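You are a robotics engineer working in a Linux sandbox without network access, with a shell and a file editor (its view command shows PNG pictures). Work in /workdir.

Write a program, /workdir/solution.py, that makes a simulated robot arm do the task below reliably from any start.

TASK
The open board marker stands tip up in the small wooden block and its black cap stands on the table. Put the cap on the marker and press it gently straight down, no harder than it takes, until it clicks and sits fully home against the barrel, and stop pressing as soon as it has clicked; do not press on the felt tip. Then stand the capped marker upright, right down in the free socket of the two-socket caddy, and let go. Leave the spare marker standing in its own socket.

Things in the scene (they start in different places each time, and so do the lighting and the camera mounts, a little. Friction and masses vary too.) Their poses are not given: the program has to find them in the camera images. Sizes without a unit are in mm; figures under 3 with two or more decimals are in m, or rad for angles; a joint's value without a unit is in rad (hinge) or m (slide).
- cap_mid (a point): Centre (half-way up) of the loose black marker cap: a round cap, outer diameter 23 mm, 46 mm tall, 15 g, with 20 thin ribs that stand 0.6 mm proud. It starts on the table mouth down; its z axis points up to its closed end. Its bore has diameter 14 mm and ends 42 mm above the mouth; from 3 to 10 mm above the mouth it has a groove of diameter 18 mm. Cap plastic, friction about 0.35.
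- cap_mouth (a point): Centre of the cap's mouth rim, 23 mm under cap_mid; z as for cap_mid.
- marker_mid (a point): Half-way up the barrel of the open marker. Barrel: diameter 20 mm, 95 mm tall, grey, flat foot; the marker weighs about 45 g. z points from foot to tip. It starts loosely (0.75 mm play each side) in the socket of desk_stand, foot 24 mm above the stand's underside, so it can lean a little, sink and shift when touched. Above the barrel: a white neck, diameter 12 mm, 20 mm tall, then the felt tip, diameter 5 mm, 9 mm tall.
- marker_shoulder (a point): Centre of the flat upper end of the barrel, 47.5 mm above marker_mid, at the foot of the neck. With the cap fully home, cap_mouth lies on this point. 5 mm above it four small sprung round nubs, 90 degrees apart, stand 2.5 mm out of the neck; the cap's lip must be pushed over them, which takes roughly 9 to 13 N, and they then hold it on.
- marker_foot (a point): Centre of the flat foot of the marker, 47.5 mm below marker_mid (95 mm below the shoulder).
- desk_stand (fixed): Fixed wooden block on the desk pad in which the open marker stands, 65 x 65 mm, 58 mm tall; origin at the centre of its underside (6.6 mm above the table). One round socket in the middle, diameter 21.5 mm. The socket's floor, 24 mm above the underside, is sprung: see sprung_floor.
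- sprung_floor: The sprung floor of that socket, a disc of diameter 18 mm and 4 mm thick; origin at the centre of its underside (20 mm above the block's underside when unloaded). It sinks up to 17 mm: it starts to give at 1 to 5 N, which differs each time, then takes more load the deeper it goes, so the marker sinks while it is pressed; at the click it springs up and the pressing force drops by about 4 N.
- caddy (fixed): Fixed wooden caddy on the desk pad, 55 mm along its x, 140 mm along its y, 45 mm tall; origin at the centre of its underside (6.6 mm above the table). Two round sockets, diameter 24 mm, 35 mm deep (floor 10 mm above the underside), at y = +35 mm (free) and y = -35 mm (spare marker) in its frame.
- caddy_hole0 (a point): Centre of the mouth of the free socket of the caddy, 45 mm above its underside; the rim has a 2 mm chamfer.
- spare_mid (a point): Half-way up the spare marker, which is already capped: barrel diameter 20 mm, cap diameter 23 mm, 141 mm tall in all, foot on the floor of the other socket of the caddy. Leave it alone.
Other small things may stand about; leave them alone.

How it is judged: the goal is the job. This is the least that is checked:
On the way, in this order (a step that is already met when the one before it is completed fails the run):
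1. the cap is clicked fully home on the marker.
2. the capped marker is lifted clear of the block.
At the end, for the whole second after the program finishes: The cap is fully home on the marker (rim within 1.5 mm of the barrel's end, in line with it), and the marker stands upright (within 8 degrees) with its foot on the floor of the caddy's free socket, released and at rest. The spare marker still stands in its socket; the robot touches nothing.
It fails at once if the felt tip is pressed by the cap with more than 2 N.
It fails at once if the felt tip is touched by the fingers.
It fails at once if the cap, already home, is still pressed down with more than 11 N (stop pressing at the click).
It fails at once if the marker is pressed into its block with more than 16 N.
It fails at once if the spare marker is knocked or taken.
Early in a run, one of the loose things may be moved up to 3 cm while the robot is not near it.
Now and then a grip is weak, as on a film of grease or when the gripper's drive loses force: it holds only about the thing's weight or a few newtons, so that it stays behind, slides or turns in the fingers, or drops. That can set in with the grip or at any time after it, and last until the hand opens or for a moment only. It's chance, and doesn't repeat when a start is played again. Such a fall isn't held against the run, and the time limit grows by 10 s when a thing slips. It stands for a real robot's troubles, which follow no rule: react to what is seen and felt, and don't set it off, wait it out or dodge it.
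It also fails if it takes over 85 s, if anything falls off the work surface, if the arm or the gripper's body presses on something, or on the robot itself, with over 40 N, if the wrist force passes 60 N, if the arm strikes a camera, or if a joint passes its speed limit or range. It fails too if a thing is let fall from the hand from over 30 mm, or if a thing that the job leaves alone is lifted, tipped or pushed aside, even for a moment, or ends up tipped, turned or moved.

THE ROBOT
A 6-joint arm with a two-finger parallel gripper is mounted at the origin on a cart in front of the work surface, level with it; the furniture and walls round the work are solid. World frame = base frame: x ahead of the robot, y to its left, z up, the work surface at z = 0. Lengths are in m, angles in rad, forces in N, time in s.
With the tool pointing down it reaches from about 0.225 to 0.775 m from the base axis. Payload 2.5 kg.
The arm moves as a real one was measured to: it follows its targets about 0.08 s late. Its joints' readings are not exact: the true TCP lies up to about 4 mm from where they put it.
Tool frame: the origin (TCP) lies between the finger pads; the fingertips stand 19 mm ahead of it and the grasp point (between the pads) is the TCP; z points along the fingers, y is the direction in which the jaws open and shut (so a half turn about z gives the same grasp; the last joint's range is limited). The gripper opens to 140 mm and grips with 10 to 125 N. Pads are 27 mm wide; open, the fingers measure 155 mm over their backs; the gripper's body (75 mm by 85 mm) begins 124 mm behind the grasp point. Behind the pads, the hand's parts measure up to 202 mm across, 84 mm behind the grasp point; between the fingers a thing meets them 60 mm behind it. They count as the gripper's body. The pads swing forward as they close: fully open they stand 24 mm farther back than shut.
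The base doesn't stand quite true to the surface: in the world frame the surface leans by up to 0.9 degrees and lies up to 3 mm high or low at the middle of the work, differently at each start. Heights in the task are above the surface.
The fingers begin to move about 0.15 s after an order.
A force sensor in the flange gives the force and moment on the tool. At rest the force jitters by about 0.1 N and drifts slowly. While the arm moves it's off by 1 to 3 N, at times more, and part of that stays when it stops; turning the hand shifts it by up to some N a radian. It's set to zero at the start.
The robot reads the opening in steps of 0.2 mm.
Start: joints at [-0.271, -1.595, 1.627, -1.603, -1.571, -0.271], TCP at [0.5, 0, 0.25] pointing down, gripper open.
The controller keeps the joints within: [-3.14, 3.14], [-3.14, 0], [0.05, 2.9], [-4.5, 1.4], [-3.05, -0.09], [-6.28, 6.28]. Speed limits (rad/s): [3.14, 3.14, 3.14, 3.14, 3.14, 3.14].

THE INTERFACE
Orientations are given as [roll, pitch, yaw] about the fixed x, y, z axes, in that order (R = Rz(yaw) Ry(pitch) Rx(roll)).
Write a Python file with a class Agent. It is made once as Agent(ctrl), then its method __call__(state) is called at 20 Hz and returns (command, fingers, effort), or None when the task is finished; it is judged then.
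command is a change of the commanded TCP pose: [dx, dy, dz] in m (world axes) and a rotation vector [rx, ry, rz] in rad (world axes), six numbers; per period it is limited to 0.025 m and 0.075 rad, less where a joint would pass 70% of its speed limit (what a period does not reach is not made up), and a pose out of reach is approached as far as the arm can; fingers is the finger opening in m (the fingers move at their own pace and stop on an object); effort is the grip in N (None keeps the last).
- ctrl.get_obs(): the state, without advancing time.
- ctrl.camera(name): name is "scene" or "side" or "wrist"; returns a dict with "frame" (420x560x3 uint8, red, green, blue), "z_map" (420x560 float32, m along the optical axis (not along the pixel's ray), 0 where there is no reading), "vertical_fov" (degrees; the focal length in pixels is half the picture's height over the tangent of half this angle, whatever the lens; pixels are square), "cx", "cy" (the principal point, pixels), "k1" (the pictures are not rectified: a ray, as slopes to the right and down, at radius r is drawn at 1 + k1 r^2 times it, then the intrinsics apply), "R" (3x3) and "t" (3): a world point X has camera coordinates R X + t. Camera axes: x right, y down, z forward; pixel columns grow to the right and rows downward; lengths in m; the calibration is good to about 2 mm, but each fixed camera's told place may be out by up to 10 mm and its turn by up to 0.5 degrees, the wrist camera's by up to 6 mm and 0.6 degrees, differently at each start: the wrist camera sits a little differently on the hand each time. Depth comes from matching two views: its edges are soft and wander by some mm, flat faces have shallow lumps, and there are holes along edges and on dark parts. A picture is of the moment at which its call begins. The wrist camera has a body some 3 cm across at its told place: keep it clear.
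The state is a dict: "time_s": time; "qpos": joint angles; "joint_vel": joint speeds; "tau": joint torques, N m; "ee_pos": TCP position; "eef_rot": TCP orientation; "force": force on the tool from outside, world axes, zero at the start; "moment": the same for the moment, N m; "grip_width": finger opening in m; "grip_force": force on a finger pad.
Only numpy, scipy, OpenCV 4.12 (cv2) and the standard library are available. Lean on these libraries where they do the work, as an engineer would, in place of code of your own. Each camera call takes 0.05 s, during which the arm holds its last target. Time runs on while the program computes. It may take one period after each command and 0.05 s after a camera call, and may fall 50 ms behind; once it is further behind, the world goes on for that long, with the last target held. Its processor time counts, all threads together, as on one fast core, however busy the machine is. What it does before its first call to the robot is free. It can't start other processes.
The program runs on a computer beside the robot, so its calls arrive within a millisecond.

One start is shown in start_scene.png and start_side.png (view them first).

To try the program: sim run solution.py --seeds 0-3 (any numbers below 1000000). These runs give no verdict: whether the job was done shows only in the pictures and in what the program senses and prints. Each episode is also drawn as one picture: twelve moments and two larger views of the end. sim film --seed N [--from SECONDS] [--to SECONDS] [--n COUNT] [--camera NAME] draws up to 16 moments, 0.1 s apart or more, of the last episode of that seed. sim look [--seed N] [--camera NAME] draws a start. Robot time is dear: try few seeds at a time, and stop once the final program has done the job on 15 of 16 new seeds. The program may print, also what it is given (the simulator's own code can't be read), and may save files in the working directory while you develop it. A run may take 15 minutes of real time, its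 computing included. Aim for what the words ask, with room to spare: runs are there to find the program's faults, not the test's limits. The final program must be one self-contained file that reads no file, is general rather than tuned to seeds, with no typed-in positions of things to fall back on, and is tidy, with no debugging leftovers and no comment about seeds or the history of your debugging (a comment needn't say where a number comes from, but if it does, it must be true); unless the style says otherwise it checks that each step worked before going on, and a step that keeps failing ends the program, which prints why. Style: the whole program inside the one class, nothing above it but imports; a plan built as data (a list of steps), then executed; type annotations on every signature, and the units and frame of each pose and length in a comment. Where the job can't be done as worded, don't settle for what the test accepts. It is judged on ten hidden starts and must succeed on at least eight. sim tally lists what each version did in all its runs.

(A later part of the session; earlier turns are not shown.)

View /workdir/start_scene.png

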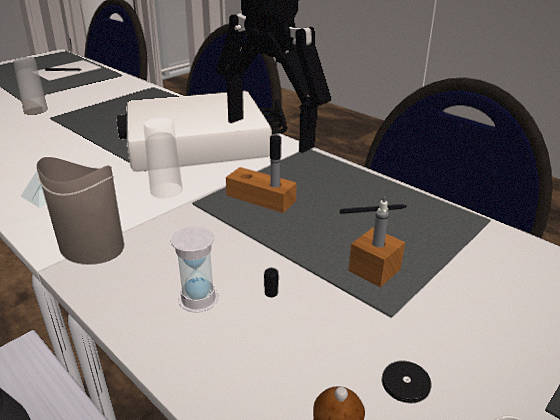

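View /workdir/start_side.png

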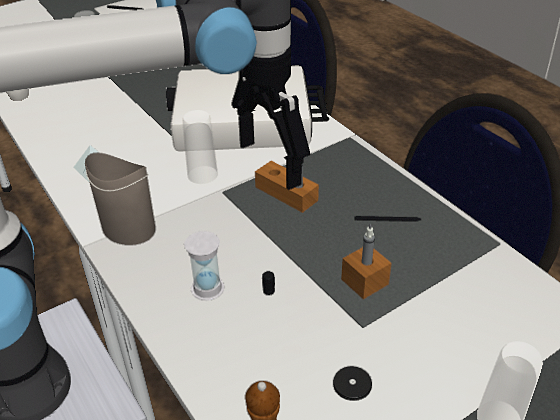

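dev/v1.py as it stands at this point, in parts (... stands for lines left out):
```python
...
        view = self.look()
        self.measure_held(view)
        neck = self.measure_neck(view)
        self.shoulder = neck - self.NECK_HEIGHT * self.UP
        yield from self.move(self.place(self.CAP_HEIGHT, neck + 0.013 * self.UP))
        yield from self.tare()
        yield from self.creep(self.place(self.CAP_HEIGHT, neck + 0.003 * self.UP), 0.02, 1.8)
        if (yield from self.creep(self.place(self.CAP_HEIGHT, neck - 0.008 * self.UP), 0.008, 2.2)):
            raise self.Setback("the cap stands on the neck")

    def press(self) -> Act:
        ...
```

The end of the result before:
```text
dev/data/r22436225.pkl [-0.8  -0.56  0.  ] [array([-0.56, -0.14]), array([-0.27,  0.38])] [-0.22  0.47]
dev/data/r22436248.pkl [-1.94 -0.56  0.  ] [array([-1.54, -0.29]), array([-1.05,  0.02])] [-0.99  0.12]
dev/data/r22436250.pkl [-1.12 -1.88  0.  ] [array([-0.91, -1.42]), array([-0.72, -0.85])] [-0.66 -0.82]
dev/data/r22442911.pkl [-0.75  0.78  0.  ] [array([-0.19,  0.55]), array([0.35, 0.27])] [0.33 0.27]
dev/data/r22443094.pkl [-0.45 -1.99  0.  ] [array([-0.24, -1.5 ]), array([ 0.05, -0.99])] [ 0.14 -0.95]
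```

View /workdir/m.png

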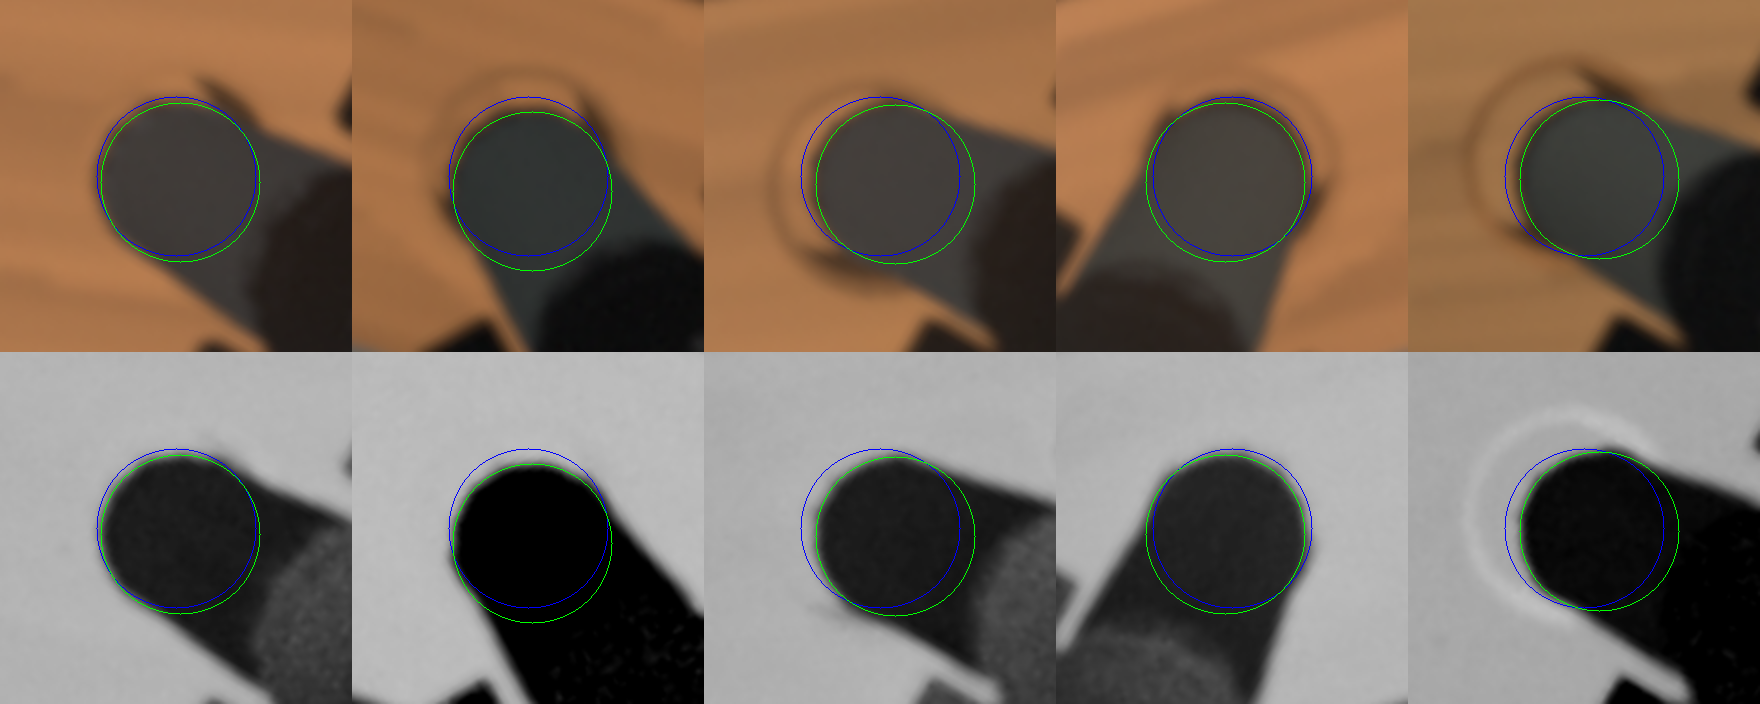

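```bash
cd /workdir; python3 -c "
import sys,glob,time,cv2; sys.path.insert(0,'dev')
from replay import *
for f in sorted(glob.glob('dev/data/r*.pkl')):
  shots,log,keep=pickle.load(open(f,'rb'))
  L=[d for d in shots if d['step']=='stand marker']; M=[d for d in shots if d['step']=='locate socket']
  if not L or not M: continue
  out=[]
  for d in (M[0],L[0]):
    a,v=load(d); S=keep['socket']; b=a.wooden(v,.045,.14,.055)
    if b is None: out.append(None); continue
    e=min([b.centre+k*.035*b.along for k in(-1,1)],key=lambda p:a.apart(p,S)); out+= [(e-S)*1e3,np.array([b.length,b.width])*1e3]
  print(f[-12:],np.degrees(L[0]['pose'][3:]),*out)
"
```

```text
22294570.pkl [30.  0.] [ 0.35  0.12 -0.16] [140.    54.25] None
22306101.pkl [-30.   0.] [-0.49 -0.76  0.05] [140.13  54.12] [-0.09 -0.23  0.6 ] [139.56  55.18]
22365714.pkl [  0. -45.] [-0.48 -0.8  -0.  ] [140.15  54.84] None
22419533.pkl [30.    0.35] [-0.72 -0.73 -0.16] [139.54  54.35] [ 0.45 -0.45  0.68] [140.82  55.52]
22436225.pkl [60.  0.] [-0.31 -0.54 -0.07] [140.94  54.62] None
22436248.pkl [30.  0.] [-0.18 -0.98 -0.11] [139.63  54.78] [1.14 3.31 0.39] [131.74  54.27]
22436250.pkl [60.  0.] [-1.62 -0.35 -0.04] [139.55  54.26] [-2.23  3.67  0.18] [132.7   52.78]
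22442911.pkl [-30.   0.] [-0.81 -0.77 -0.02] [140.12  54.52] [-0.68  0.67  0.66] [140.06  55.96]
22443094.pkl [60.  0.] [-0.04  0.11 -0.09] [139.04  54.25] None
```

```bash
cd /workdir; python3 - <<'E'
import re
s=open('solution.py').read()
def rep(a,b,n=1):
    global s
    assert s.count(a)==n,(s.count(a),a); s=s.replace(a,b)
def meth(name,new):
    global s
    m=re.search(r'    def %s\(.*?\n\n(?=    (def |@|# -))'%name,s,re.S); assert m,name
    s=s[:m.start()]+new.lstrip('\n')+'\n'+s[m.end():]
meth('survey','''
    def survey(self) -> Act:
        """Finds the table top, the block and the two sockets of the caddy, and the cap if it is in view."""
        self.opening = self.WIDE
        lookouts = self.lookouts(self.home + [0.05, 0.0, 0.0])
        yield from self.move(lookouts[0])
        self.level(self.look())
        for pose in lookouts:
            yield from self.move(pose)
            view = self.look()
            self.map_obstacles(view)
            block = self.wooden(view, self.BLOCK_SIZE)
            if block is not None:
                self.block = block.centre
                self.shoulder = block.centre + self.SHOULDER_RISE * self.UP
            self.find_sockets(view)
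            if self.block is not None and self.socket is not None:
                self.recognise(view, np.inf)
                return
        raise self.Setback("the block or the caddy is not seen")
''')
meth('locate_socket','''
    def locate_socket(self) -> Act:
        """Measures the caddy from straight above its free socket, and checks that the socket is empty."""
        self.opening = self.AJAR
        yield from self.travel(np.r_[self.socket[:2] - [0.045, 0.0], self.TRAVEL_HEIGHT, 0.0, 0.0])
        view = self.look()
        self.map_obstacles(view)
        if not self.find_sockets(view):
            raise self.Setback("the caddy is not seen from close by", "survey")
        inside = view.cloud[self.apart(view.cloud, self.socket) < 0.008, 2]  # heights, m
        if np.sum(inside < self.socket[2] - self.SOCKET_DEPTH / 2) < 50:
            raise self.Setback("no empty socket is seen in the caddy", "survey")
        self.socket[2] = self.top_of(view, self.socket)
''')
meth('wooden','''
    def wooden(self, view: View, size: tuple[float, float, float]) -> Optional[Blob]:
        """The top of a wooden box on the desk pad with this length, width and height (m), if all of it is in view."""
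        length, width, height = size
        mask = (self.woodness(view.image) > 0.15) & (abs(view.cloud[..., 2] - height - self.PAD_HEIGHT) < 0.009)
        for blob in self.blobs(view, mask, 0.004):
            if abs(blob.length - length) < 0.006 and abs(blob.width - width) < 0.006:
                return blob
        return None

    def find_sockets(self, view: View) -> bool:
        """Notes the caddy's sockets, from its outline and from where the spare stands, if it is in view."""
        caddy = self.wooden(view, self.CADDY_SIZE)
        if caddy is None:
            return False
        ends = [caddy.centre + side * self.SOCKET_OFFSET * caddy.along for side in (-1, 1)]
        tall = view.cloud[view.cloud[..., 2] > caddy.centre[2] + 0.03]
        filled = [np.sum(self.apart(tall, end) < 0.02) for end in ends]
        self.socket, self.spare = ends if filled[0] < filled[1] else ends[::-1]
        return True
''')
rep('self.wooden(view, 0.058, 0.065, 0.065)','self.wooden(view, self.BLOCK_SIZE)')
rep('''    SOCKET_DEPTH = 0.035
''','''    BLOCK_SIZE = (0.065, 0.065, 0.058)
    CADDY_SIZE = (0.140, 0.055, 0.045)
    SOCKET_OFFSET = 0.035  # from the middle of the caddy to each socket
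    SOCKET_DEPTH = 0.035
''')
rep('''    NECK_HEIGHT = 0.020
''','''    FOOT_RIM = 0.009  # radius of the outline of the barrel's foot
    NECK_HEIGHT = 0.020
''')
rep('thing.axis, self.BARREL_RADIUS, (-60, 60), 0.012)','thing.axis, self.FOOT_RIM, (-70, 70), 0.012)')
rep('rooms = [self.room(tree, self.raised(pose, -self.SOCKET_DEPTH)) for pose in poses]','rooms = [min(self.room(tree, self.raised(pose, -self.SOCKET_DEPTH)), 0.010) for pose in poses]')
rep('''        if self.misses:
            neck = neck + 0.0013 * np.array([[0, -1, 0], [1, 0, 0], [-1, 0, 0], [0, 1, 0]])[self.misses % 4]
        level = self.place(self.CAP_HEIGHT, neck, 0.0)''','''        level = self.place(self.CAP_HEIGHT, neck + self.nudge(0.0015), 0.0)''')
rep('''        self.stage = "on neck"

''','''        self.stage, self.misses = "on neck", 0

''')
rep('''        yield from self.move(self.pose + np.r_[error[:2], 0.0, 0.0, 0.0])''','''        yield from self.move(self.pose + np.r_[(error + self.nudge(0.0025))[:2], 0.0, 0.0, 0.0])''')
rep('''            yield from self.rise(self.place(self.CAPPED_LENGTH, above, yaw)[2], 0.04)
''','''            self.misses += 1
            yield from self.rise(self.place(self.CAPPED_LENGTH, above, yaw)[2], 0.04)
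''')
rep('self.stand_marker, ("out of block",))','self.stand_marker, ("out of block",), 6)')
rep("# how often the cap's rim has landed on the neck","# failed attempts at the present insertion")
rep('''    def grasp(self, thing''','''    def nudge(self, size: float) -> np.ndarray:
        """Level offset (m) of a size (m) with which to try again after a miss: a new direction each time."""
        return size * np.array([[0, 0, 0], [-1, 0, 0], [1, 0, 0], [0, -1, 0], [0, 1, 0]])[self.misses % 5]

    def grasp(self, thing''')
rep('''        block = self.wooden(view, self.BLOCK_SIZE)
        if block is not None:
            self.block[:2] = block.centre[:2]
        # A leaning marker is met where it is, but pressed over its socket, to within the play.
        self.shoulder = np.r_[np.clip(neck[:2], self.block[:2] - 0.0008, self.block[:2] + 0.0008) if block else neck[:2],
                              neck[2] - self.NECK_HEIGHT]
''','''        self.shoulder = neck - self.NECK_HEIGHT * self.UP
        block = self.wooden(view, self.BLOCK_SIZE)
        if block is not None:  # A leaning marker is met where it is, but pressed over its socket.
            self.block[:2] = block.centre[:2]
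            self.shoulder[:2] = np.clip(neck[:2], self.block[:2] - 0.001, self.block[:2] + 0.001)
''')
open('solution.py','w').write(s)
E
awk 'length>120{print FILENAME": "FNR": "length}' solution.py; wc -l solution.py; sed -n 95,420p solution.py
```

```bash
cd /workdir; sed -n '420,$p' solution.py
```

```text
solution.py: 241: 123
solution.py: 591: 124
solution.py: 617: 121
solution.py: 622: 121
solution.py: 652: 123
solution.py: 696: 121
solution.py: 915: 121
solution.py: 925: 121
solution.py: 935: 121
solution.py: 938: 128
977 solution.py

        top: np.ndarray  # centre of the cap's closed end, m
        axis: np.ndarray  # unit vector from the mouth to the closed end

    def __init__(self, ctrl: Any) -> None:
        self.ctrl = ctrl
        self.state = ctrl.get_obs()
        self.table_origin, self.table_rot = np.zeros(3), np.eye(3)  # table frame in the world, m
        self.sent = self.tcp()  # commanded TCP position (m) and rotation, world
        self.pose = np.r_[self.sent[0], 0.0, 0.0]  # commanded pose
        self.home = self.pose[:3].copy()  # where the TCP starts, m
        self.opening, self.effort = self.WIDE, self.GRIP  # m, N
        self.force_zero = np.zeros(3)  # N, world

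        self.rays: Optional[np.ndarray] = None  # each pixel's ray at unit depth, camera frame
        self.lens, self.warp = np.eye(3), 0.0  # intrinsic matrix (pixels) and radial distortion
        self.eye_shift = np.zeros(3)  # true less told place of the camera, m, tool frame
        self.table_shade = 255.0  # green level of the bare table in the last mapped view
        self.table_height = 0.0  # m, its height there; calibration errors leave it a little off 0
        self.relief = np.zeros((400, 400))  # heights of obstacles, m; the base is at the middle
        self.cells = (np.moveaxis(np.indices((400, 400)), 0, -1) - 200) * self.CELL  # their x and y, m
        self.desk_pad = np.zeros((400, 400), bool)  # the cells that the desk pad covers
        self.hand = self.hand_points()

        self.block: Optional[np.ndarray] = None  # centre of the block's top, m
        self.shoulder: Optional[np.ndarray] = None  # centre of the unloaded marker's shoulder, m
        self.socket: Optional[np.ndarray] = None  # centre of the free socket's mouth, m
        self.spare: Optional[np.ndarray] = None  # centre of the other socket's mouth, m
        self.clearing: Optional[np.ndarray] = None  # point of the table where the cap stood, m
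        self.thing = self.Thing(self.home, self.UP)  # where the cap was last known to be

        self.stage = "loose"  # loose, toppled, on neck, in block, out of block, in caddy
        self.capped = False
        self.holding = False
        self.top = np.zeros(3)  # centre of the held cap's closed end, m, tool frame
        self.lean = 0.0  # angle of the held cap's axis from tool -z toward tool x, rad
        self.misses = 0  # failed attempts at the present insertion

        self.plan = [
            self.Step("calibrate", self.calibrate, tries=3),
            self.Step("survey", self.survey, tries=3),
            self.Step("locate socket", self.locate_socket, tries=3),
            self.Step("find cap", self.find_cap, tries=3),
            self.Step("grip", self.grip, ("loose", "toppled", "on neck", "in block", "out of block"), 6),
            self.Step("test lift", self.test_lift, ("loose", "toppled", "out of block")),
            self.Step("set down", self.set_down, ("toppled",), 5, then="grip"),
            self.Step("slide cap on", self.slide_cap_on, ("loose",), 6),
            self.Step("press", self.press, ("on neck",)),
            self.Step("lift marker", self.lift_marker, ("in block",)),
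            self.Step("carry marker", self.carry_marker, ("out of block",)),
            self.Step("stand marker", self.stand_marker, ("out of block",), 6),
            self.Step("inspect", self.inspect, tries=3),
        ]
        self.program = self.execute()

    def __call__(self, state: dict) -> Optional[Order]:
        self.state = state
        return next(self.program, None)

    def execute(self) -> Act:
        """Works through the plan, going back after a setback until a step has used up its tries."""
        names = [step.name for step in self.plan]
        used, index = Counter(), 0
        while index < len(self.plan):
            step = self.plan[index]
            index += 1
            if step.stages and self.stage not in step.stages:
                continue
            try:
                yield from step.act()
                reason, resume = "the job gets no further", step.then
            except self.Setback as setback:
                reason, resume = str(setback), setback.resume or step.name
                print(f"{self.state['time_s']:.1f} s, {step.name}: {reason}.")
            if resume:
                used[step.name] += 1
                index = names.index(resume)
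                if used[step.name] >= step.tries:
                    print(f"Giving up after {step.tries} tries at '{step.name}': {reason}.")
                    return
        print("Done: the capped marker stands in the caddy.")

    # ------------------------------------------------------------------ steps

    def calibrate(self) -> Act:
        """Corrects the camera's told place on the hand by where it sees the finger pads."""
        yield from self.set_jaws(self.AJAR)
        view = self.look()
        pos, rot = self.tcp()
        x, y, z = ((view.cloud.reshape(-1, 3) - pos) @ rot).T  # m, tool frame
        flank, tip, across = 0.0135, 0.016, self.AJAR / 2 + 0.004  # x, z, y at which a pad should show; m, tool frame
        pads = [(abs(x) < 0.03) & (abs(z + 0.005) < 0.012) & (abs(side * y - across) < 0.014) for side in (-1, 1)]
        if min(pad.sum() for pad in pads) < 60:
            raise self.Setback("the fingers are not seen")
        front = np.percentile(x[pads[0] | pads[1]], 85)
        middle = (np.percentile(y[pads[0]], 80) + np.percentile(y[pads[1]], 20)) / 2
        reach = np.arange(tip - 0.009, tip + 0.009, 0.00025)
        lines = np.array([[[front, middle + side * across, ahead] for ahead in reach] for side in (-1, 1)])
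        shades = self.sample(view, view.image.mean(2), lines @ rot.T + pos)
        end = reach[ndimage.gaussian_filter1d(shades, 4, order=1, mode="nearest").sum(0).argmax()]
        self.eye_shift = np.clip([flank - front, -middle, tip - end], -0.008, 0.008)

    def survey(self) -> Act:
        """Finds the table top, the block and the two sockets of the caddy, and the cap if it is in view."""
        self.opening = self.WIDE
        lookouts = self.lookouts(self.home + [0.05, 0.0, 0.0])
        yield from self.move(lookouts[0])
        self.level(self.look())
        for pose in lookouts:
            yield from self.move(pose)
            view = self.look()
            self.map_obstacles(view)
            block = self.wooden(view, self.BLOCK_SIZE)
            if block is not None:
                self.block = block.centre
                self.shoulder = block.centre + self.SHOULDER_RISE * self.UP
            self.find_sockets(view)
            if self.block is not None and self.socket is not None:
                self.recognise(view, np.inf)
                return
        raise self.Setback("the block or the caddy is not seen")

    def locate_socket(self) -> Act:
        """Measures the caddy from straight above its free socket, and checks that the socket is empty."""
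        self.opening = self.AJAR
        yield from self.travel(np.r_[self.socket[:2] - [0.045, 0.0], self.TRAVEL_HEIGHT, 0.0, 0.0])
        view = self.look()
        self.map_obstacles(view)
        if not self.find_sockets(view):
            raise self.Setback("the caddy is not seen from close by", "survey")
        inside = view.cloud[self.apart(view.cloud, self.socket) < 0.008, 2]  # heights, m
        if np.sum(inside < self.socket[2] - self.SOCKET_DEPTH / 2) < 50:
            raise self.Setback("no empty socket is seen in the caddy", "survey")
        self.socket[2] = self.top_of(view, self.socket)

    def find_cap(self) -> Act:
        """Looks for the cap wherever it may have got to, and tells from it how far the job is."""
        if self.holding:
            yield from self.set_down()
        yield from self.release()
        lookouts, seen = self.lookouts(self.thing.top), True
        for _ in range(9):
            close, before = seen, self.spine(self.thing).mean(0)
            if not (close or lookouts):
                raise self.Setback("the cap is not seen")
            self.opening = self.AJAR if close else self.WIDE
            yield from self.travel(self.viewpoint(before - [0.04, 0, 0], self.TRAVEL_HEIGHT) if close else lookouts.pop(0))
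            view = self.look()
            self.map_obstacles(view)
            seen = self.recognise(view, np.inf)
            if close and seen and self.apart(self.spine(self.thing).mean(0), before) < 0.008:
                break
        else:
            raise self.Setback("the cap is not seen at rest")
        top = self.thing.top
        if self.thing.axis[2] < 0.9:
            self.stage = "out of block" if self.capped else "toppled"
        elif self.apart(top, self.block) < 0.012:
            self.capped = self.cap_gap(view) < self.NUB_HEIGHT / 2
            self.stage = "in block" if self.capped else "on neck"
        elif self.capped:
            self.stage = "in caddy" if self.stands_in_caddy(view) else "out of block"
        else:
            self.stage = "loose"
        if self.clearing is None:
            self.clearing = top - self.CAP_HEIGHT * self.UP

    def grip(self) -> Act:
        """Comes down round the cap, measuring it once more from close by, and closes the jaws."""
        pose, before = self.choose_grasp(), self.thing
        yield from self.travel(self.raised(pose, 0.055))
        view = self.look()
        seen = self.recognise(view, 0.05)
        if self.lean and self.thing.axis @ before.axis < 0:  # A cap on end shows its bore only from above.
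            self.thing = self.flipped(self.thing)
        if np.linalg.norm(self.thing.top - before.top) > 0.012 or not (seen or self.lean):
            raise self.Setback("the cap is not as it was seen", "find cap")
        if 0.0 < self.lean < 1.0 and not self.capped and self.is_bored(view, self.thing):
            self.thing = self.flipped(self.thing)
            raise self.Setback("the cap's mouth faces the hand")
        pose, self.top = self.grasp(self.thing, pose[3], self.lean)
        yield from self.move(self.raised(pose, 0.038))
        if not (yield from self.creep(self.raised(pose, 0.005), 0.03, 5.0)):
            yield from self.creep(pose, 0.012, 4.0)
        if self.pose[2] > pose[2] + 0.004:
            raise self.Setback("the fingers landed on something", "find cap")
        yield from self.set_jaws(0.032)
        yield from self.set_jaws(0.0)
        if not 0.012 < self.state["grip_width"] < 0.028:
            raise self.Setback("the fingers missed the cap", "find cap")
        self.holding = True
        if self.measure_held(self.look()) > 0.008:
            self.holding, self.thing = False, self.flipped(self.thing)
            raise self.Setback("the cap's closed end is not where it should be in the fingers", "find cap")
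        if self.stage in ("on neck", "in block"):  # The marker may lean, about a point 17 mm down its socket.
            offset = self.held(self.pose).top - self.shoulder  # m
            self.lean = offset @ self.attitude(self.pose)[:, 0] / (offset[2] + self.SHOULDER_RISE + 0.017)

    def test_lift(self) -> Act:
        """Lifts a little, and puts the thing back if it does not follow the fingers."""
        rest = self.pose
        yield from self.move(self.raised(rest, 0.010), 0.03)
        yield from self.wait(3)
        if self.measure_held(self.look()) > self.SLIP or self.state["grip_force"] < self.WEAK:
            yield from self.creep(rest, 0.007, 2.0)
            yield from self.release()
            raise self.Setback("the grip is weak", "find cap")

    def set_down(self) -> Act:
        """Puts the thing on the clear table: upright if the grasp allows, or else lying ready to be stood up."""
        tree, best, most = self.obstacle_tree(), self.pose, -np.inf
        offsets = [(0.0, 0.0, 0.0), (-0.02, 0.07, 0.0), (-0.02, -0.07, 0.0), (-0.04, 0.14, 0.0), (-0.04, -0.14, 0.0)]
        yaws = np.radians(np.arange(-150, 181, 30))
        for yaw, offset in product(yaws[np.argsort(abs(yaws - self.pose[3] / 2))], offsets):
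            spot = self.clearing + offset
            if self.lean < 1.0:
                pose = self.place(self.length(), spot, yaw)
                regrasp = self.grasp(self.held(pose), 0.0, 0.0)[0]
            else:
                pose = self.place(self.length() / 2, spot + self.CAP_RADIUS * self.UP, yaw, np.pi / 2)
                regrasp = self.grasp(self.held(pose), yaw, np.pi / 4)[0]
            spine = self.spine(self.held(pose))
            room = min(self.room(tree, pose), self.room(tree, regrasp), tree.query(spine)[0].min() - self.CAP_RADIUS)
            if room > most and self.ground(spine, 0.02) == 0:
                best, most = pose, room
            if most > 0.018:
                break
        if most < 0.003:
            raise self.Setback("there is no room to put it down")
        yield from self.travel(self.raised(best, 0.008), self.length())
        yield from self.creep(self.raised(best, -0.004), 0.007, 2.0)
        self.stage = "out of block" if self.capped else "loose" if self.lean < 1.0 else "toppled"
        yield from self.release()

    def slide_cap_on(self) -> Act:
        """Measures the neck from beside it, then lowers the cap over it to just above the nubs."""
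        clear = self.NECK_HEIGHT + self.TIP_HEIGHT + 0.007  # m, mouth over shoulder
        yield from self.travel(self.place(self.CAP_HEIGHT, self.shoulder + [-0.024, 0.0, clear], 0.0))
        view = self.look()
        self.measure_held(view)
        neck = self.measure_neck(view)
        self.shoulder = neck - self.NECK_HEIGHT * self.UP
        block = self.wooden(view, self.BLOCK_SIZE)
        if block is not None:  # A leaning marker is met where it is, but pressed over its socket.
            self.block[:2] = block.centre[:2]
            self.shoulder[:2] = np.clip(neck[:2], self.block[:2] - 0.001, self.block[:2] + 0.001)
        level = self.place(self.CAP_HEIGHT, neck + self.nudge(0.0015), 0.0)  # mouth level with the neck's upper end
        yield from self.rise(level[2] + self.TIP_HEIGHT + 0.005)
        yield from self.move(self.raised(level, self.TIP_HEIGHT + 0.005))
        yield from self.tare()
        yield from self.creep(self.raised(level, 0.002), 0.02, 1.8)
        yield from self.creep(self.raised(level, -0.009), 0.008, 2.2)
        if self.pose[2] > level[2] - 0.008 or self.force()[2] > 3.5:
            self.misses += 1
            yield from self.move(self.raised(level, self.TIP_HEIGHT + 0.007), 0.04)
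            raise self.Setback("the cap's rim landed on the neck")
        self.stage, self.misses = "on neck", 0

    def press(self) -> Act:
        """Presses slowly until the force drops at the click, and lets up at once."""
        start = self.place(self.CAP_HEIGHT, self.shoulder + (self.NUB_HEIGHT + 0.003) * self.UP, self.pose[3])
        yield from self.move(start, 0.02)
        yield from self.tare()
        sinks, pushes, trouble = [], [], ""  # m below first touch on the nubs; N
        while not trouble:
            force = self.force()
            sink = start[2] - 0.003 - self.tcp()[0][2]
            sinks.append(sink)
            pushes.append(force[2])
            if max(pushes) > 4.5 and force[2] < max(pushes) - 2.2:
                break
            if force[2] > 14.0 or sink > 0.021:
                trouble = "the cap did not click"
            elif sink > 0.006 and force[2] < np.interp(sink - 0.005, sinks, pushes) + 0.8:
                trouble = "the cap met no growing resistance"
            else:
                # Slower near the force limit and where the sprung floor may reach its stop.
                speed = 0.001 if sink > 0.0155 else 0.0025 if force[2] > 10.0 else 0.004  # m/s
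                give = 3e-5 * (force[:2] - np.clip(force[:2], -1.5, 1.5))  # m, yielding to side force
                yield from self.tick(self.pose + np.r_[give, -speed * self.PERIOD, 0.0, 0.0])
        seated = start[2] - 0.003 - self.NUB_HEIGHT  # m, TCP height with the mouth on the unloaded shoulder
        while not trouble and self.pose[2] > seated - 0.001 and self.force()[2] < 1.5:
            yield from self.tick(self.raised(self.pose, -0.0002))
        yield from self.tick(self.raised(self.pose, 0.002))
        yield from self.rise(seated + 0.002, 0.03)
        yield from self.wait(4)
        if self.measure_held(self.look()) > self.SLIP:
            trouble = "the cap slid in the fingers"
        if trouble:
            yield from self.release()
            raise self.Setback(trouble, "find cap")
        self.stage, self.capped = "in block", True

    def lift_marker(self) -> Act:
        """Draws the marker out by its cap and checks that the block is left empty."""
        yield from self.test_lift()
        yield from self.rise(self.place(self.CAPPED_LENGTH, self.block + 0.016 * self.UP, 0.0)[2], 0.06)
        back = -0.032 * np.array([np.cos(self.pose[3]), np.sin(self.pose[3]), 0.0, 0.0, 0.0])
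        yield from self.move(self.pose + back)
        view = self.look()
        left = (self.apart(view.cloud, self.block) < 0.010) & (view.cloud[..., 2] > self.block[2] + 0.04)
        if left.sum() > 100:
            self.stage, self.capped = "loose", False
            raise self.Setback("the cap came off the marker", "slide cap on")
        self.relief[self.apart(self.cells, self.block) < 0.025] = self.block[2]
        self.stage = "out of block"
        self.measure_held(view)

    def carry_marker(self) -> Act:
        """Brings the foot over the free socket: low and round the spare if it can, else over it."""
        tree = self.obstacle_tree()
        poses = [self.place(self.CAPPED_LENGTH, self.socket, yaw) for yaw in np.radians([0, 30, -30, 60, -60, 90, -90])]
        rooms = [min(self.room(tree, self.raised(pose, -self.SOCKET_DEPTH)), 0.010) for pose in poses]
        goal = self.raised(poses[np.argmax(rooms)], 0.012)
        foot = self.spine(self.held(self.pose))[-1]
        if self.lean < 0.2 and foot[2] > self.socket[2] + 0.012:
            cells = self.cells[self.relief > foot[2] - 0.008]
            aside = np.cross(self.socket - self.spare, self.UP)
            for via in [(foot + self.socket) / 2] + sorted([self.socket + aside, self.socket - aside],
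                                                           key=foot.dot, reverse=True):
                path = np.vstack([np.linspace(foot, via, 40), np.linspace(via, self.socket, 40)])
                if cKDTree(path[:, :2]).query(cells)[0].min(initial=1.0) > 0.035:
                    yield from self.move(np.r_[via[:2], self.pose[2:]], settle=False)
                    yield from self.move(np.r_[goal[:2], self.pose[2], goal[3:]])
                    self.measure_held(self.look())
                    return
```

```text
                    return
        yield from self.travel(self.raised(goal, 0.015), self.CAPPED_LENGTH)
        self.measure_held(self.look())

    def stand_marker(self) -> Act:
        """Lines the foot up with the socket, lowers it until it feels the floor, and lets go."""
        yaw, above, floor = self.pose[3], self.socket + 0.006 * self.UP, self.socket[2] - self.SOCKET_DEPTH  # rad, m, m
        for _ in range(3):
            yield from self.move(self.place(self.CAPPED_LENGTH, above, yaw), 0.05)
            view = self.look()
            self.measure_held(view)
            error = above - self.measure_foot(view)  # m
            swing = error @ [np.cos(yaw), np.sin(yaw), 0.0] / self.CAPPED_LENGTH  # rad, turn in the fingers
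            if abs(swing) < 0.02:
                break
            self.lean += swing
        else:
            raise self.Setback("the foot will not line up with the socket")
        yield from self.move(self.pose + np.r_[(error + self.nudge(0.0025))[:2], 0.0, 0.0, 0.0])
        bottom = self.raised(self.pose, floor - above[2])
        if not (yield from self.creep(self.raised(bottom, 0.002), 0.008, 2.0)):
            yield from self.creep(self.raised(bottom, -0.004), 0.002, 1.5)
        yield from self.wait(3)
        self.measure_held(self.look())
        if abs(self.spine(self.held(self.pose))[-1, 2] - floor) > 0.003:
            self.misses += 1
            yield from self.rise(self.place(self.CAPPED_LENGTH, above, yaw)[2], 0.04)
            raise self.Setback("the foot did not come to rest on the socket's floor")
        yield from self.release()
        self.stage = "in caddy"

    def inspect(self) -> Act:
        """Backs away and checks that both markers stand in their sockets."""
        yield from self.travel(np.r_[self.socket[:2] - [0.04, 0.0], self.TRAVEL_HEIGHT, 0.0, 0.0])
        view = self.look()
        if not (self.recognise(view, 0.03) and self.stands_in_caddy(view)):
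            raise self.Setback("the marker does not stand right down in the socket", "find cap")
        if np.sum((self.apart(view.cloud, self.spare) < 0.025) & (view.cloud[..., 2] > self.spare[2] + 0.1)) < 100:
            raise self.Setback("the spare marker is not seen standing")

    # ----------------------------------------------------------------- motion

    @staticmethod
    def attitude(pose: np.ndarray) -> np.ndarray:
        """Rotation that turns tool directions into table directions at a pose."""
        return Rotation.from_euler("xyz", [np.pi, pose[4], pose[3]]).as_matrix()

    @staticmethod
    def raised(pose: np.ndarray, height: float) -> np.ndarray:
        """The pose lifted by a height, m."""
        return pose + [0.0, 0.0, height, 0.0, 0.0]

    def tcp(self) -> tuple[np.ndarray, np.ndarray]:
        """Measured TCP position (m) and tool rotation."""
        rot = Rotation.from_euler("xyz", self.state["eef_rot"]).as_matrix()
        return (self.state["ee_pos"] - self.table_origin) @ self.table_rot, self.table_rot.T @ rot

    def force(self) -> np.ndarray:
        """Force on the tool since the last tare, N."""
        return (self.state["force"] - self.force_zero) @ self.table_rot

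    def tare(self) -> Act:
        readings = []
        for _ in range(4):
            yield from self.tick(self.pose)
            readings.append(self.state["force"])
        self.force_zero = np.mean(readings, 0)

    def tick(self, pose: np.ndarray) -> Act:
        """Commands a pose for one period, and watches the grip."""
        pos, rot = self.table_origin + self.table_rot @ pose[:3], self.table_rot @ self.attitude(pose)  # world
        change = np.r_[pos - self.sent[0], Rotation.from_matrix(rot @ self.sent[1].T).as_rotvec()]
        self.pose, self.sent = pose, (pos, rot)
        yield change, self.opening, self.effort
        if not self.holding:
            self.effort = self.GRIP
        elif self.state["grip_width"] < 0.011:
            self.holding, self.thing = False, self.held(self.pose)
            raise self.Setback("it fell from the fingers", "find cap")
        elif self.state["grip_force"] < self.WEAK:
            self.effort = self.HARD

    def wait(self, periods: int) -> Act:
        for _ in range(periods):
            yield from self.tick(self.pose)

    def move(self, goal: np.ndarray, speed: float = 0.24, settle: bool = True) -> Act:
        """Moves straight and smoothly to a pose through free space at a mean speed, m/s."""
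        start = self.pose
        way, angle = np.linalg.norm((goal - start)[:3]), np.linalg.norm((goal - start)[3:] * [1.0, 1.25])
        duration = max(way / speed, 2 * np.sqrt(way), angle / 0.95, np.sqrt(angle))  # s
        if self.holding:  # What slips out at a low level speed does not fly far.
            duration = max(duration, self.apart(goal, start) / 0.14)
        recent = deque(maxlen=6)  # N
        for time in np.linspace(0.0, 1.0, int(duration / self.PERIOD) + 2)[1:]:
            yield from self.tick(start + time * time * (3 - 2 * time) * (goal - start))
            recent.append(np.linalg.norm(self.state["force"]))
            if recent[-1] - recent[0] > 15.0:
                yield from self.tick(self.pose + (start - self.pose) * min(1.0, 0.015 / max(way * time, 1e-6)))
                raise self.Setback("the hand bumped into something", "find cap")
        if settle:
            yield from self.wait(4)
            if np.linalg.norm(self.tcp()[0] - goal[:3]) > 0.005:
                rot = Rotation.from_euler("xyz", self.state["eef_rot"]).as_matrix()
                self.sent, self.pose = (self.state["ee_pos"], rot), np.r_[self.tcp()[0], goal[3:]]
                raise self.Setback("the arm did not get where it was sent")

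    def rise(self, height: float, speed: float = 0.24) -> Act:
        """Goes straight up until the TCP is at least at a height, m."""
        if self.pose[2] < height:
            yield from self.move(np.r_[self.pose[:2], height, self.pose[3:]], speed, settle=False)

    def travel(self, goal: np.ndarray, load: float = CAP_HEIGHT) -> Act:
        """Goes up, across and down to a pose, with room for a load of the given length, m."""
        height = max(self.TRAVEL_HEIGHT + load - self.CAP_HEIGHT, goal[2])
        lying = self.holding and self.held(self.pose).axis[2] < 0.5
        yield from self.rise(self.TRAVEL_HEIGHT if lying else height)
        yield from self.move(np.r_[goal[:2], height, goal[3:]], settle=False)
        yield from self.move(goal)

    def creep(self, goal: np.ndarray, speed: float, limit: float) -> Act:
        """Lowers the hand to a pose at a speed (m/s); stops and returns True if the force jumps by a limit (N)."""
        start = self.pose
        count = int(np.linalg.norm((goal - start)[:3]) / speed / self.PERIOD) + 1
        recent = deque([self.force()[2]], maxlen=24)
        for share in np.linspace(0.0, 1.0, count + 1)[1:]:
            yield from self.tick(start + share * (goal - start))
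            recent.append(self.force()[2])
            if recent[-1] - np.median(recent) > limit:
                yield from self.tick(self.raised(self.pose, 2 * speed * self.PERIOD))
                return True
        return False

    def set_jaws(self, opening: float) -> Act:
        """Sends the fingers to an opening (m) and waits until they are there or have stopped."""
        self.opening = opening
        widths = [self.state["grip_width"]]
        while abs(widths[-1] - opening) > 0.0005 and len(widths) < 40:
            yield from self.tick(self.pose)
            widths.append(self.state["grip_width"])
            if len(widths) > 6 and np.ptp(widths[-3:]) < 0.0003:
                return

    def release(self) -> Act:
        """Opens the jaws, noting where what they held is left."""
        if self.holding:
            self.holding, self.thing = False, self.held(self.pose)
        yield from self.set_jaws(self.AJAR)
        if self.state["grip_width"] < self.AJAR - 0.01:
            raise self.Setback("the fingers did not open", "find cap")

    # ---------------------------------------------------- grasps and clearance

    def length(self) -> float:
        """Length of the thing being handled, m."""
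        return self.CAPPED_LENGTH if self.capped else self.CAP_HEIGHT

    def spine(self, thing: Thing) -> np.ndarray:
        """Points along the thing's axis from its top to its other end, m."""
        return np.linspace(thing.top, thing.top - self.length() * thing.axis, 15)

    def flipped(self, thing: Thing) -> Thing:
        """The thing in the same place with its ends exchanged."""
        return self.Thing(self.spine(thing)[-1], -thing.axis)

    def held(self, pose: np.ndarray) -> Thing:
        """Where the held thing is with the hand at a pose."""
        rot = self.attitude(pose)
        return self.Thing(pose[:3] + rot @ self.top, rot @ [np.sin(self.lean), 0.0, -np.cos(self.lean)])

    def place(self, depth: float, goal: np.ndarray, yaw: float, tilt: float = 0.0) -> np.ndarray:
        """Pose that has the held axis at a tilt (rad) from upright, with its point a depth (m) from the top at goal (m)."""
        pose = np.array([0.0, 0.0, 0.0, yaw, tilt - self.lean])
        top, axis = self.held(pose)
        pose[:3] = goal - top + depth * axis
        return pose

    def nudge(self, size: float) -> np.ndarray:
        """Level offset (m) of a size (m) with which to try again after a miss: a new direction each time."""
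        return size * np.array([[0, 0, 0], [-1, 0, 0], [1, 0, 0], [0, -1, 0], [0, 1, 0]])[self.misses % 5]

    def grasp(self, thing: Thing, yaw: float, lean: float) -> tuple[np.ndarray, np.ndarray]:
        """Pose that takes the thing at a yaw and a lean (rad), and its top in the tool frame then, m."""
        top = np.array([0.0, 0.0, -self.GRIP_DEPTH])
        if lean:
            # The pads' lowest corner reaches past the axis as far as the ground allows when the thing lies.
            slant = np.sign(np.round(np.cos(lean), 3))
            depth = self.CAP_HEIGHT / 2 - 0.006 * slant if slant else self.length() / 2  # m below the top
            centre = thing.top - depth * thing.axis
            past = min(0.009, centre[2] - self.table_height - self.ground(centre[None], 0.038) - 0.002)  # m
            top = (np.array([0.0135 * slant, 0.0, 0.019]) - past * np.array([np.cos(lean), 0.0, np.sin(lean)])
                   + depth * np.array([np.sin(lean), 0.0, -np.cos(lean)]))
        pose = np.array([0.0, 0.0, 0.0, yaw, np.arccos(np.clip(thing.axis[2], -1.0, 1.0)) - lean])
        pose[:3] = thing.top - self.attitude(pose) @ top
        return pose, top

    def choose_grasp(self) -> np.ndarray:
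        """Pose for gripping. A fallen thing is taken aslant over its top, to be tipped up, or else to be moved first."""
        self.unmap_thing()
        tree = self.obstacle_tree()
        if abs(self.thing.axis[2]) > 0.9:
            self.lean = 0.0 if self.thing.axis[2] > 0 else 0.75 * np.pi
            yaws = [0, 20, -20, 40, -40, 60, -60, 85, -85] if self.lean == 0.0 else [90, -90, 120, -120, 60, -60, 180, 0]
            grasps = [self.grasp(self.thing, yaw, self.lean) for yaw in np.radians(yaws)]
            pose, self.top = grasps[np.argmax([self.room(tree, pose) for pose, _ in grasps])]
        else:
            yaw, leans = np.arctan2(self.thing.axis[1], self.thing.axis[0]), np.radians([45, 90, 135])
            grasps = [self.grasp(self.thing, yaw, lean) for lean in leans]
            rooms = [min(self.room(tree, pose), self.room(tree, np.r_[pose[:2], self.TRAVEL_HEIGHT, pose[3:]]), 0.010)
                     for pose, _ in grasps]
            best = int(np.argmax(rooms))
            (pose, self.top), self.lean = grasps[best], leans[best]
            if best:
                self.stage = "toppled"
        if self.room(tree, pose) < 0.003:
            raise self.Setback("there is no room for the fingers round the cap", "find cap")
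        return pose

    def hand_points(self) -> np.ndarray:
        """Points that fill the hand with its jaws ajar, m, tool frame."""
        half = self.AJAR / 2
        boxes = [((-0.0135, 0.0135), (-half - 0.008, half + 0.008), (-0.040, 0.019)),  # pads
                 ((-0.020, 0.020), (-half - 0.036, half + 0.036), (-0.124, -0.040)),  # linkage
                 ((-0.043, 0.043), (-0.060, 0.060), (-0.270, -0.124)),  # body
                 ((0.050, 0.090), (-0.025, 0.025), (-0.225, -0.185))]  # camera
        grids = [np.meshgrid(*[np.linspace(low, high, int((high - low) / 0.015) + 2) for low, high in box])
                 for box in boxes]
        return np.vstack([np.stack(grid, -1).reshape(-1, 3) for grid in grids])

    def ground(self, points: np.ndarray, radius: float) -> float:
        """Height of the desk pad if any of it is within a level radius of the points, or else 0; all m."""
        cells = self.cells[self.desk_pad]
        return self.PAD_HEIGHT * bool(np.any(cKDTree(points[:, :2]).query(cells, distance_upper_bound=radius)[0] < radius))

    def room(self, tree: cKDTree, pose: np.ndarray) -> float:
        """Clearance of the hand and wrist at a pose, m, up to ROOM; negative if it cannot be taken."""
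        rot = self.attitude(pose)
        hand = self.hand @ rot.T + pose[:3]
        low = hand[hand[:, 2] < self.table_height + self.PAD_HEIGHT + 0.001]
        if len(low) and self.ground(low, 0.004):
            return -1.0
        # Centres of the three wrist joints from the hand inward, and a point up the forearm, m.
        last = pose[:3] - 0.324 * rot[:, 2]
        bearing = np.arctan2(last[1], last[0]) - np.arcsin(min(0.133 / np.hypot(last[0], last[1]), 1.0))
        outward = np.array([np.cos(bearing), np.sin(bearing), 0.0])
        sideways = np.cross(self.UP, outward)
        link = np.cross(rot[:, 2], sideways)
        middle = last - 0.100 * link / np.linalg.norm(link)
        first = middle - 0.133 * sideways
        if not 0.25 < np.linalg.norm(first - 0.1625 * self.UP) < 0.79:
            return -1.0
        wrist = tree.query([last, middle, first, first + 0.08 * (self.UP - outward)])[0] - 0.065
        return min(self.ROOM, wrist.min(), tree.query(hand, distance_upper_bound=self.ROOM)[0].min())

    def map_obstacles(self, view: View) -> None:
        """Brings the relief map up to date: drops what the view sees through and adds what it shows."""
        taken = self.relief > 0
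        tops = np.c_[self.cells[taken], self.relief[taken]]
        nearest = cv2.erode(np.where(view.depth > 0, view.depth, np.inf), np.ones((5, 5)))
        beyond = self.sample(view, np.where(nearest < 3.0, nearest, 0.0), tops) - (tops - view.eye) @ view.rot[2]
        self.relief[taken] *= beyond < 0.015
        self.bare_table(view)
        height = cv2.medianBlur(np.nan_to_num(view.cloud[..., 2]), 3) - self.table_height  # m
        usable = self.scenery(view) & (height < 0.26) & (self.apart(view.cloud, np.zeros(2)) < 0.95)
        raised = view.cloud[usable & (height > 0.012)]
        np.maximum.at(self.relief, self.cell_of(raised), raised[:, 2])
< truncated lines 267-317 >
...    return fit.x * scale, float(np.mean(abs(fit.fun) < 1.7))

    def look(self) -> View:
        """Takes a picture with the wrist camera."""
        shot = self.ctrl.camera("wrist")
        depth = shot["z_map"]
        if self.rays is None:
            rows, columns = depth.shape
            focal = rows / 2 / np.tan(np.radians(shot["vertical_fov"]) / 2)
            self.lens, self.warp = np.array([[focal, 0, shot["cx"]], [0, focal, shot["cy"]], [0, 0, 1]]), shot["k1"]
            pixels = np.stack(np.meshgrid(np.arange(columns), np.arange(rows)), -1).astype(np.float32)
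            slopes = cv2.undistortPoints(pixels.reshape(-1, 1, 2), self.lens, np.array([self.warp, 0.0, 0.0, 0.0]))
            self.rays = np.dstack([slopes.reshape(rows, columns, 2), np.ones_like(depth)])
        rot = shot["R"] @ self.table_rot
        eye = (-shot["R"].T @ shot["t"] - self.table_origin) @ self.table_rot + self.tcp()[1] @ self.eye_shift
        cloud = cv2.transform(self.rays * np.where(depth > 0, depth, np.nan)[..., None], np.c_[rot.T, eye])
        return self.View(shot["frame"].astype(np.float32), depth, cloud, eye, rot)

    def sample(self, view: View, layer: np.ndarray, points: np.ndarray) -> np.ndarray:
        """Values of a one-channel picture where points (m) appear in it; 0 outside it."""
        local = (points.reshape(-1, 3) - view.eye) @ view.rot.T  # m, camera frame
        slopes = np.clip(local[:, :2] / local[:, 2:], -1.0, 1.0)
        slopes *= 1 + self.warp * np.sum(slopes**2, 1, keepdims=True)
        pixels = slopes * self.lens[0, 0] + self.lens[:2, 2]
        return ndimage.map_coordinates(layer, pixels.T[::-1], order=1).reshape(points.shape[:-1])

    def bare_table(self, view: View) -> np.ndarray:
        """Points (m) of the bright table top in a view. Notes its shade and its height there."""
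        points, shades = view.cloud[::5, ::5], view.image[::5, ::5, 1]
        low = abs(points[..., 2]) < 0.025
        if low.sum() < 500:
            raise self.Setback("the table is not seen")
        self.table_shade = np.percentile(shades[low], 92)
        points = points[low & (shades > 0.75 * self.table_shade)]
        self.table_height = float(np.median(points[:, 2]))
        return points

    def level(self, view: View) -> None:
        """Lays the table frame on the table top."""
        points = self.bare_table(view)
        (slope_x, slope_y, height), _ = self.robust_fit(np.c_[points[:, :2], np.ones(len(points))], points[:, 2], 0.002)
        tilt = Rotation.align_vectors([[-slope_x, -slope_y, 1.0]], [self.UP])[0].as_matrix()
        self.table_origin = self.table_origin + self.table_rot @ (height * self.UP)
        self.table_rot = self.table_rot @ tilt
        self.pose = np.r_[(self.pose[:3] - height * self.UP) @ tilt, self.pose[3:]]

    def scenery(self, view: View) -> np.ndarray:
        """Mask of the pixels that show neither the hand nor the smear along a depth edge."""
        pos, rot = self.tcp()
        x, y, z = cv2.split(cv2.transform(view.cloud, np.c_[rot.T, -pos @ rot]))  # m, tool frame
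        hand = (abs(x) < 0.035) & (abs(y) < self.state["grip_width"] / 2 + 0.045) & (z < 0.021)
        spread = cv2.dilate(view.depth, None) - cv2.erode(np.where(view.depth > 0, view.depth, 9.0), None)
        return (view.depth > 0) & (spread < 0.010) & (cv2.dilate(hand.astype(np.uint8), np.ones((9, 9))) == 0)

    def blobs(self, view: View, mask: np.ndarray, thickness: float) -> list[Blob]:
        """Groups the masked points as seen from above, and measures each group's top layer of a thickness, m."""
        points, shades = view.cloud[mask], view.image[mask].mean(1)
        if not len(points):
            return []
        cells = tuple(((points[:, :2] - points[:, :2].min(0)) / 0.003).astype(int).T)
        grid = np.zeros(np.max(cells, 1) + 1, bool)
        grid[cells] = True
        labels = ndimage.label(grid, np.ones((3, 3)))[0][cells]
        found = []
        for label in np.flatnonzero(np.bincount(labels) >= 40):
            group = points[labels == label]
            top = group[group[:, 2] > np.percentile(group[:, 2], 90) - thickness]
            centre, sizes, angle = cv2.minAreaRect(top[:, :2] * 1000)  # mm, degrees
            angle = np.radians(angle + 90 * (sizes[1] > sizes[0]))
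            found.append(self.Blob(np.r_[np.array(centre) / 1000, np.median(top[:, 2])],
                                   np.array([np.cos(angle), np.sin(angle), 0.0]),
                                   max(sizes) / 1000, min(sizes) / 1000, group, shades[labels == label]))
        return found

    def wooden(self, view: View, size: tuple[float, float, float]) -> Optional[Blob]:
        """The top of a wooden box on the desk pad with this length, width and height (m), if all of it is in view."""
        length, width, height = size
        mask = (self.woodness(view.image) > 0.15) & (abs(view.cloud[..., 2] - height - self.PAD_HEIGHT) < 0.009)
        for blob in self.blobs(view, mask, 0.004):
            if abs(blob.length - length) < 0.006 and abs(blob.width - width) < 0.006:
                return blob
        return None

    def find_sockets(self, view: View) -> bool:
        """Notes the caddy's sockets, from its outline and from where the spare stands, if it is in view."""
        caddy = self.wooden(view, self.CADDY_SIZE)
        if caddy is None:
            return False
        ends = [caddy.centre + side * self.SOCKET_OFFSET * caddy.along for side in (-1, 1)]
        tall = view.cloud[view.cloud[..., 2] > caddy.centre[2] + 0.03]
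        filled = [np.sum(self.apart(tall, end) < 0.02) for end in ends]
        self.socket, self.spare = ends if filled[0] < filled[1] else ends[::-1]
        return True

    def recognise(self, view: View, reach: float) -> bool:
        """Looks for the cap within a reach (m) of where it was last known, and notes it if it is seen."""
        height = view.cloud[..., 2]
        mask = self.scenery(view) & (height > self.table_height + 0.017) & (self.woodness(view.image) < 0.15)
        mask &= self.apart(view.cloud, self.thing.top) < min(reach + self.length(), 0.4)
        mask &= self.apart(view.cloud, np.zeros(2)) < 0.95
        dark = mask & (view.image[..., 1] < 0.65 * self.table_shade)
        on_end = dark & (height < 0.22) & (self.apart(view.cloud, self.spare) > 0.028)
        bare = self.shoulder[2] + self.NECK_HEIGHT + self.TIP_HEIGHT + 0.006  # m, just over the felt tip
        on_end &= (self.apart(view.cloud, self.block) > 0.016) | (height > bare)
        fallen = (mask if self.capped else dark) & (height < 0.095)
        fallen[fallen] = cv2.dilate(self.relief, None)[self.cell_of(view.cloud[fallen])] < 0.095
        things = [self.as_on_end(view, blob) for blob in self.blobs(view, on_end, 0.004)]
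        things += [self.as_fallen(blob) for blob in self.blobs(view, fallen, np.inf)]
        things = [thing for thing in things if thing is not None]
        misses = [self.apart(self.spine(thing), self.thing.top).min() for thing in things]
        if not things or min(misses) > reach:
            return False
        self.thing = things[np.argmin(misses)]
        return True

    def as_on_end(self, view: View, blob: Blob) -> Optional[Thing]:
        """The blob as a cap on end, if it is a disc or ring of the right size and height."""
        if blob.width < 0.013 or blob.length > 0.029:
            return None
        if min(self.apart(blob.centre, self.block), self.apart(blob.centre, self.socket)) > 0.02:
            off = self.apart(view.cloud, blob.centre)
            ground = view.cloud[(off > 0.015) & (off < 0.025), 2]
            if np.sum(abs(blob.centre[2] - ground - self.length()) < 0.006) < 30:
                return None
        thing = self.Thing(blob.centre, self.UP)
        return self.flipped(thing) if not self.capped and self.is_bored(view, thing) else thing

    def as_fallen(self, blob: Blob) -> Optional[Thing]:
        """The blob as a fallen cap or capped marker, if it has the shape of one."""
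        if not 0.011 < blob.width < 0.029 or blob.length < 0.036:
            return None
        along = (blob.points - blob.centre) @ blob.along  # m
        ends = [side * along > blob.length / 2 - 0.03 for side in (-1, 1)]
        shades = [np.median(blob.shades[end]) for end in ends]
        crests = [np.percentile(blob.points[end, 2], 85) for end in ends]  # m
        if self.capped:
            cap = int(shades[1] < shades[0])
            slope = (crests[cap] - self.CAP_RADIUS - crests[1 - cap] + self.BARREL_RADIUS) / (blob.length - 0.03)
        else:
            cap, slope = int(blob.along @ (self.thing.axis - 0.01 * blob.centre) > 0), 0.0
        axis = (2 * cap - 1) * blob.along + slope * self.UP
        stretch = np.linalg.norm(axis)
        on_wood = min(self.apart(blob.centre, place) for place in (self.block, self.socket, self.spare)) < 0.05
        if abs(blob.length * stretch - self.length()) > 0.009 or shades[cap] > 0.65 * self.table_shade:
            return None
        if crests[cap] < self.table_height + 0.020 or (min(crests) > 0.042 and not on_wood):
            return None
        top = np.r_[blob.centre[:2], 0.0] + self.length() / 2 * axis / stretch
        top[2] = crests[cap] - self.CAP_RADIUS * stretch + 0.012 * slope
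        return self.Thing(top, axis / stretch)

    def is_bored(self, view: View, thing: Thing) -> bool:
        """Whether the end taken for the cap's top is really its mouth: the camera sees deeper at its middle."""
        points = view.cloud[self.apart(view.cloud, thing.top) < 0.05]
        rays = points - view.eye
        hits = view.eye + rays * ((thing.top - view.eye) @ thing.axis / (rays @ thing.axis))[:, None]
        depths = ((thing.top - points) @ thing.axis)[np.linalg.norm(hits - thing.top, axis=1) < 0.004]
        return len(depths) > 3 and np.median(depths) > 0.0055

    def top_of(self, view: View, wood: np.ndarray) -> float:
        """Height (m) of the wooden face round a socket whose mouth is roughly at a point, m."""
        off, height = self.apart(view.cloud, wood), view.cloud[..., 2]
        face = height[(off > 0.016) & (off < 0.026) & (abs(height - wood[2]) < 0.007)]
        if len(face) < 50:
            raise self.Setback("the wood round the socket is not seen")
        return float(np.median(face))

    def cap_gap(self, view: View) -> float:
        """Gap between the shoulder and the mouth of the cap that sits on the marker in the block, m."""
        self.shoulder[2] = self.top_of(view, self.block) + self.SHOULDER_RISE
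        return self.thing.top[2] - self.CAP_HEIGHT - self.shoulder[2]

    def stands_in_caddy(self, view: View) -> bool:
        """Whether the cap is where it must be with the marker fully capped and on the socket's floor."""
        height = self.thing.top[2] - self.top_of(view, self.socket) + self.SOCKET_DEPTH
        return self.apart(self.thing.top, self.socket) < 0.018 and abs(height - self.CAPPED_LENGTH) < 0.0025

    def fit_rim(self, view: View, layer: np.ndarray, centre: np.ndarray, axis: np.ndarray, radius: float,
                arc: tuple[float, float], reach: float = 0.003) -> tuple[np.ndarray, float]:
        """Slides a circle (centre, radius; m) across its axis by up to reach (m) onto an edge where layer rises outward.

        The arc is given in degrees from the side nearest the camera. Returns the new centre and
        the share of the arc that lies on the edge.
        """
        side = np.cross(axis, view.eye - centre)
        side /= np.linalg.norm(side)
        basis = np.array([np.cross(side, axis), side])
        angles = np.radians(np.linspace(*arc, 50))
        spokes = np.c_[np.cos(angles), np.sin(angles)]
        design = np.c_[spokes, np.ones(len(spokes))] if np.ptp(arc) > 300 else spokes  # A whole ring shows its size too.
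        for span in (reach, 0.003, 0.0015):
            steps = np.arange(-span, span, 0.0001)
            values = self.sample(view, layer, centre + (spokes @ basis)[:, None] * (radius + steps)[:, None])
            edges = steps[ndimage.gaussian_filter1d(values, 4, order=1, mode="nearest").argmax(1)]
            shift, share = self.robust_fit(design, edges, span / 5)
            centre = centre + shift[:2] @ basis
        return centre, share

    def measure_neck(self, view: View) -> np.ndarray:
        """Centre of the upper end of the open marker's white neck, m: by its outline, or by depth if that is unclear."""
        self.block[2] = self.top_of(view, self.block)
        height = self.block[2] + self.SHOULDER_RISE + self.NECK_HEIGHT
        crown = view.cloud[(self.apart(view.cloud, self.shoulder) < 0.012) & (abs(view.cloud[..., 2] - height - 0.002) < 0.006)]
        if len(crown) < 30:
            raise self.Setback("the marker's neck is not seen")
        guess = np.r_[crown[:, :2].mean(0), height]
        neck, share = self.fit_rim(view, -view.image.mean(2), guess, self.UP, self.NECK_RIM, (0, 353))
        return neck if share > 0.5 and self.apart(neck, guess) < 0.003 else guess

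    def measure_foot(self, view: View) -> np.ndarray:
        """Centre of the held marker's foot, m: by its outline on the wood, or by the cap's axis if that is unclear."""
        thing = self.held(self.pose)
        guess = self.spine(thing)[-1]
        foot, share = self.fit_rim(view, self.woodness(view.image), guess, thing.axis, self.FOOT_RIM, (-70, 70), 0.012)
        return foot if share > 0.6 else guess

    def measure_held(self, view: View) -> float:
        """Measures anew where the cap sits in the fingers, and returns how far it has shifted, m."""
        if self.lean > 1.0:
            return 0.0  # Held square, it shows the camera neither end; the jaws' width still tells of a loss.
        pos, rot = self.tcp()
        top, axis = self.held(np.r_[pos, self.pose[3:]])
        offsets = view.cloud[self.apart(view.cloud, top) < 0.04] - top
        along = offsets @ axis
        face = along[(np.linalg.norm(np.cross(offsets, axis), axis=1) < 0.007) & (abs(along) < 0.035)]
        if len(face) < 60:
            raise self.Setback("the cap is not seen in the fingers", "find cap")
        top = top + np.median(face) * axis
        shades = view.image.mean(2)
        upper, share = self.fit_rim(view, shades, top, axis, self.CAP_RIM, (130, 230))
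        if share > 0.85:
            top = upper
        if not self.capped and self.stage == "loose":
            mouth, mouth_share = self.fit_rim(view, shades, top - self.CAP_HEIGHT * axis, axis, self.CAP_RIM, (-50, 50))
            if min(share, mouth_share) > 0.85:
                x, _, z = (top - mouth) @ rot
                if abs(np.arctan2(x, -z) - self.lean) > 0.03:
                    self.lean = np.arctan2(x, -z)
                else:
                    top = (top + mouth + self.CAP_HEIGHT * axis) / 2
        before, self.top = self.top, (top - pos) @ rot
        return float(np.linalg.norm(self.top - before))
```

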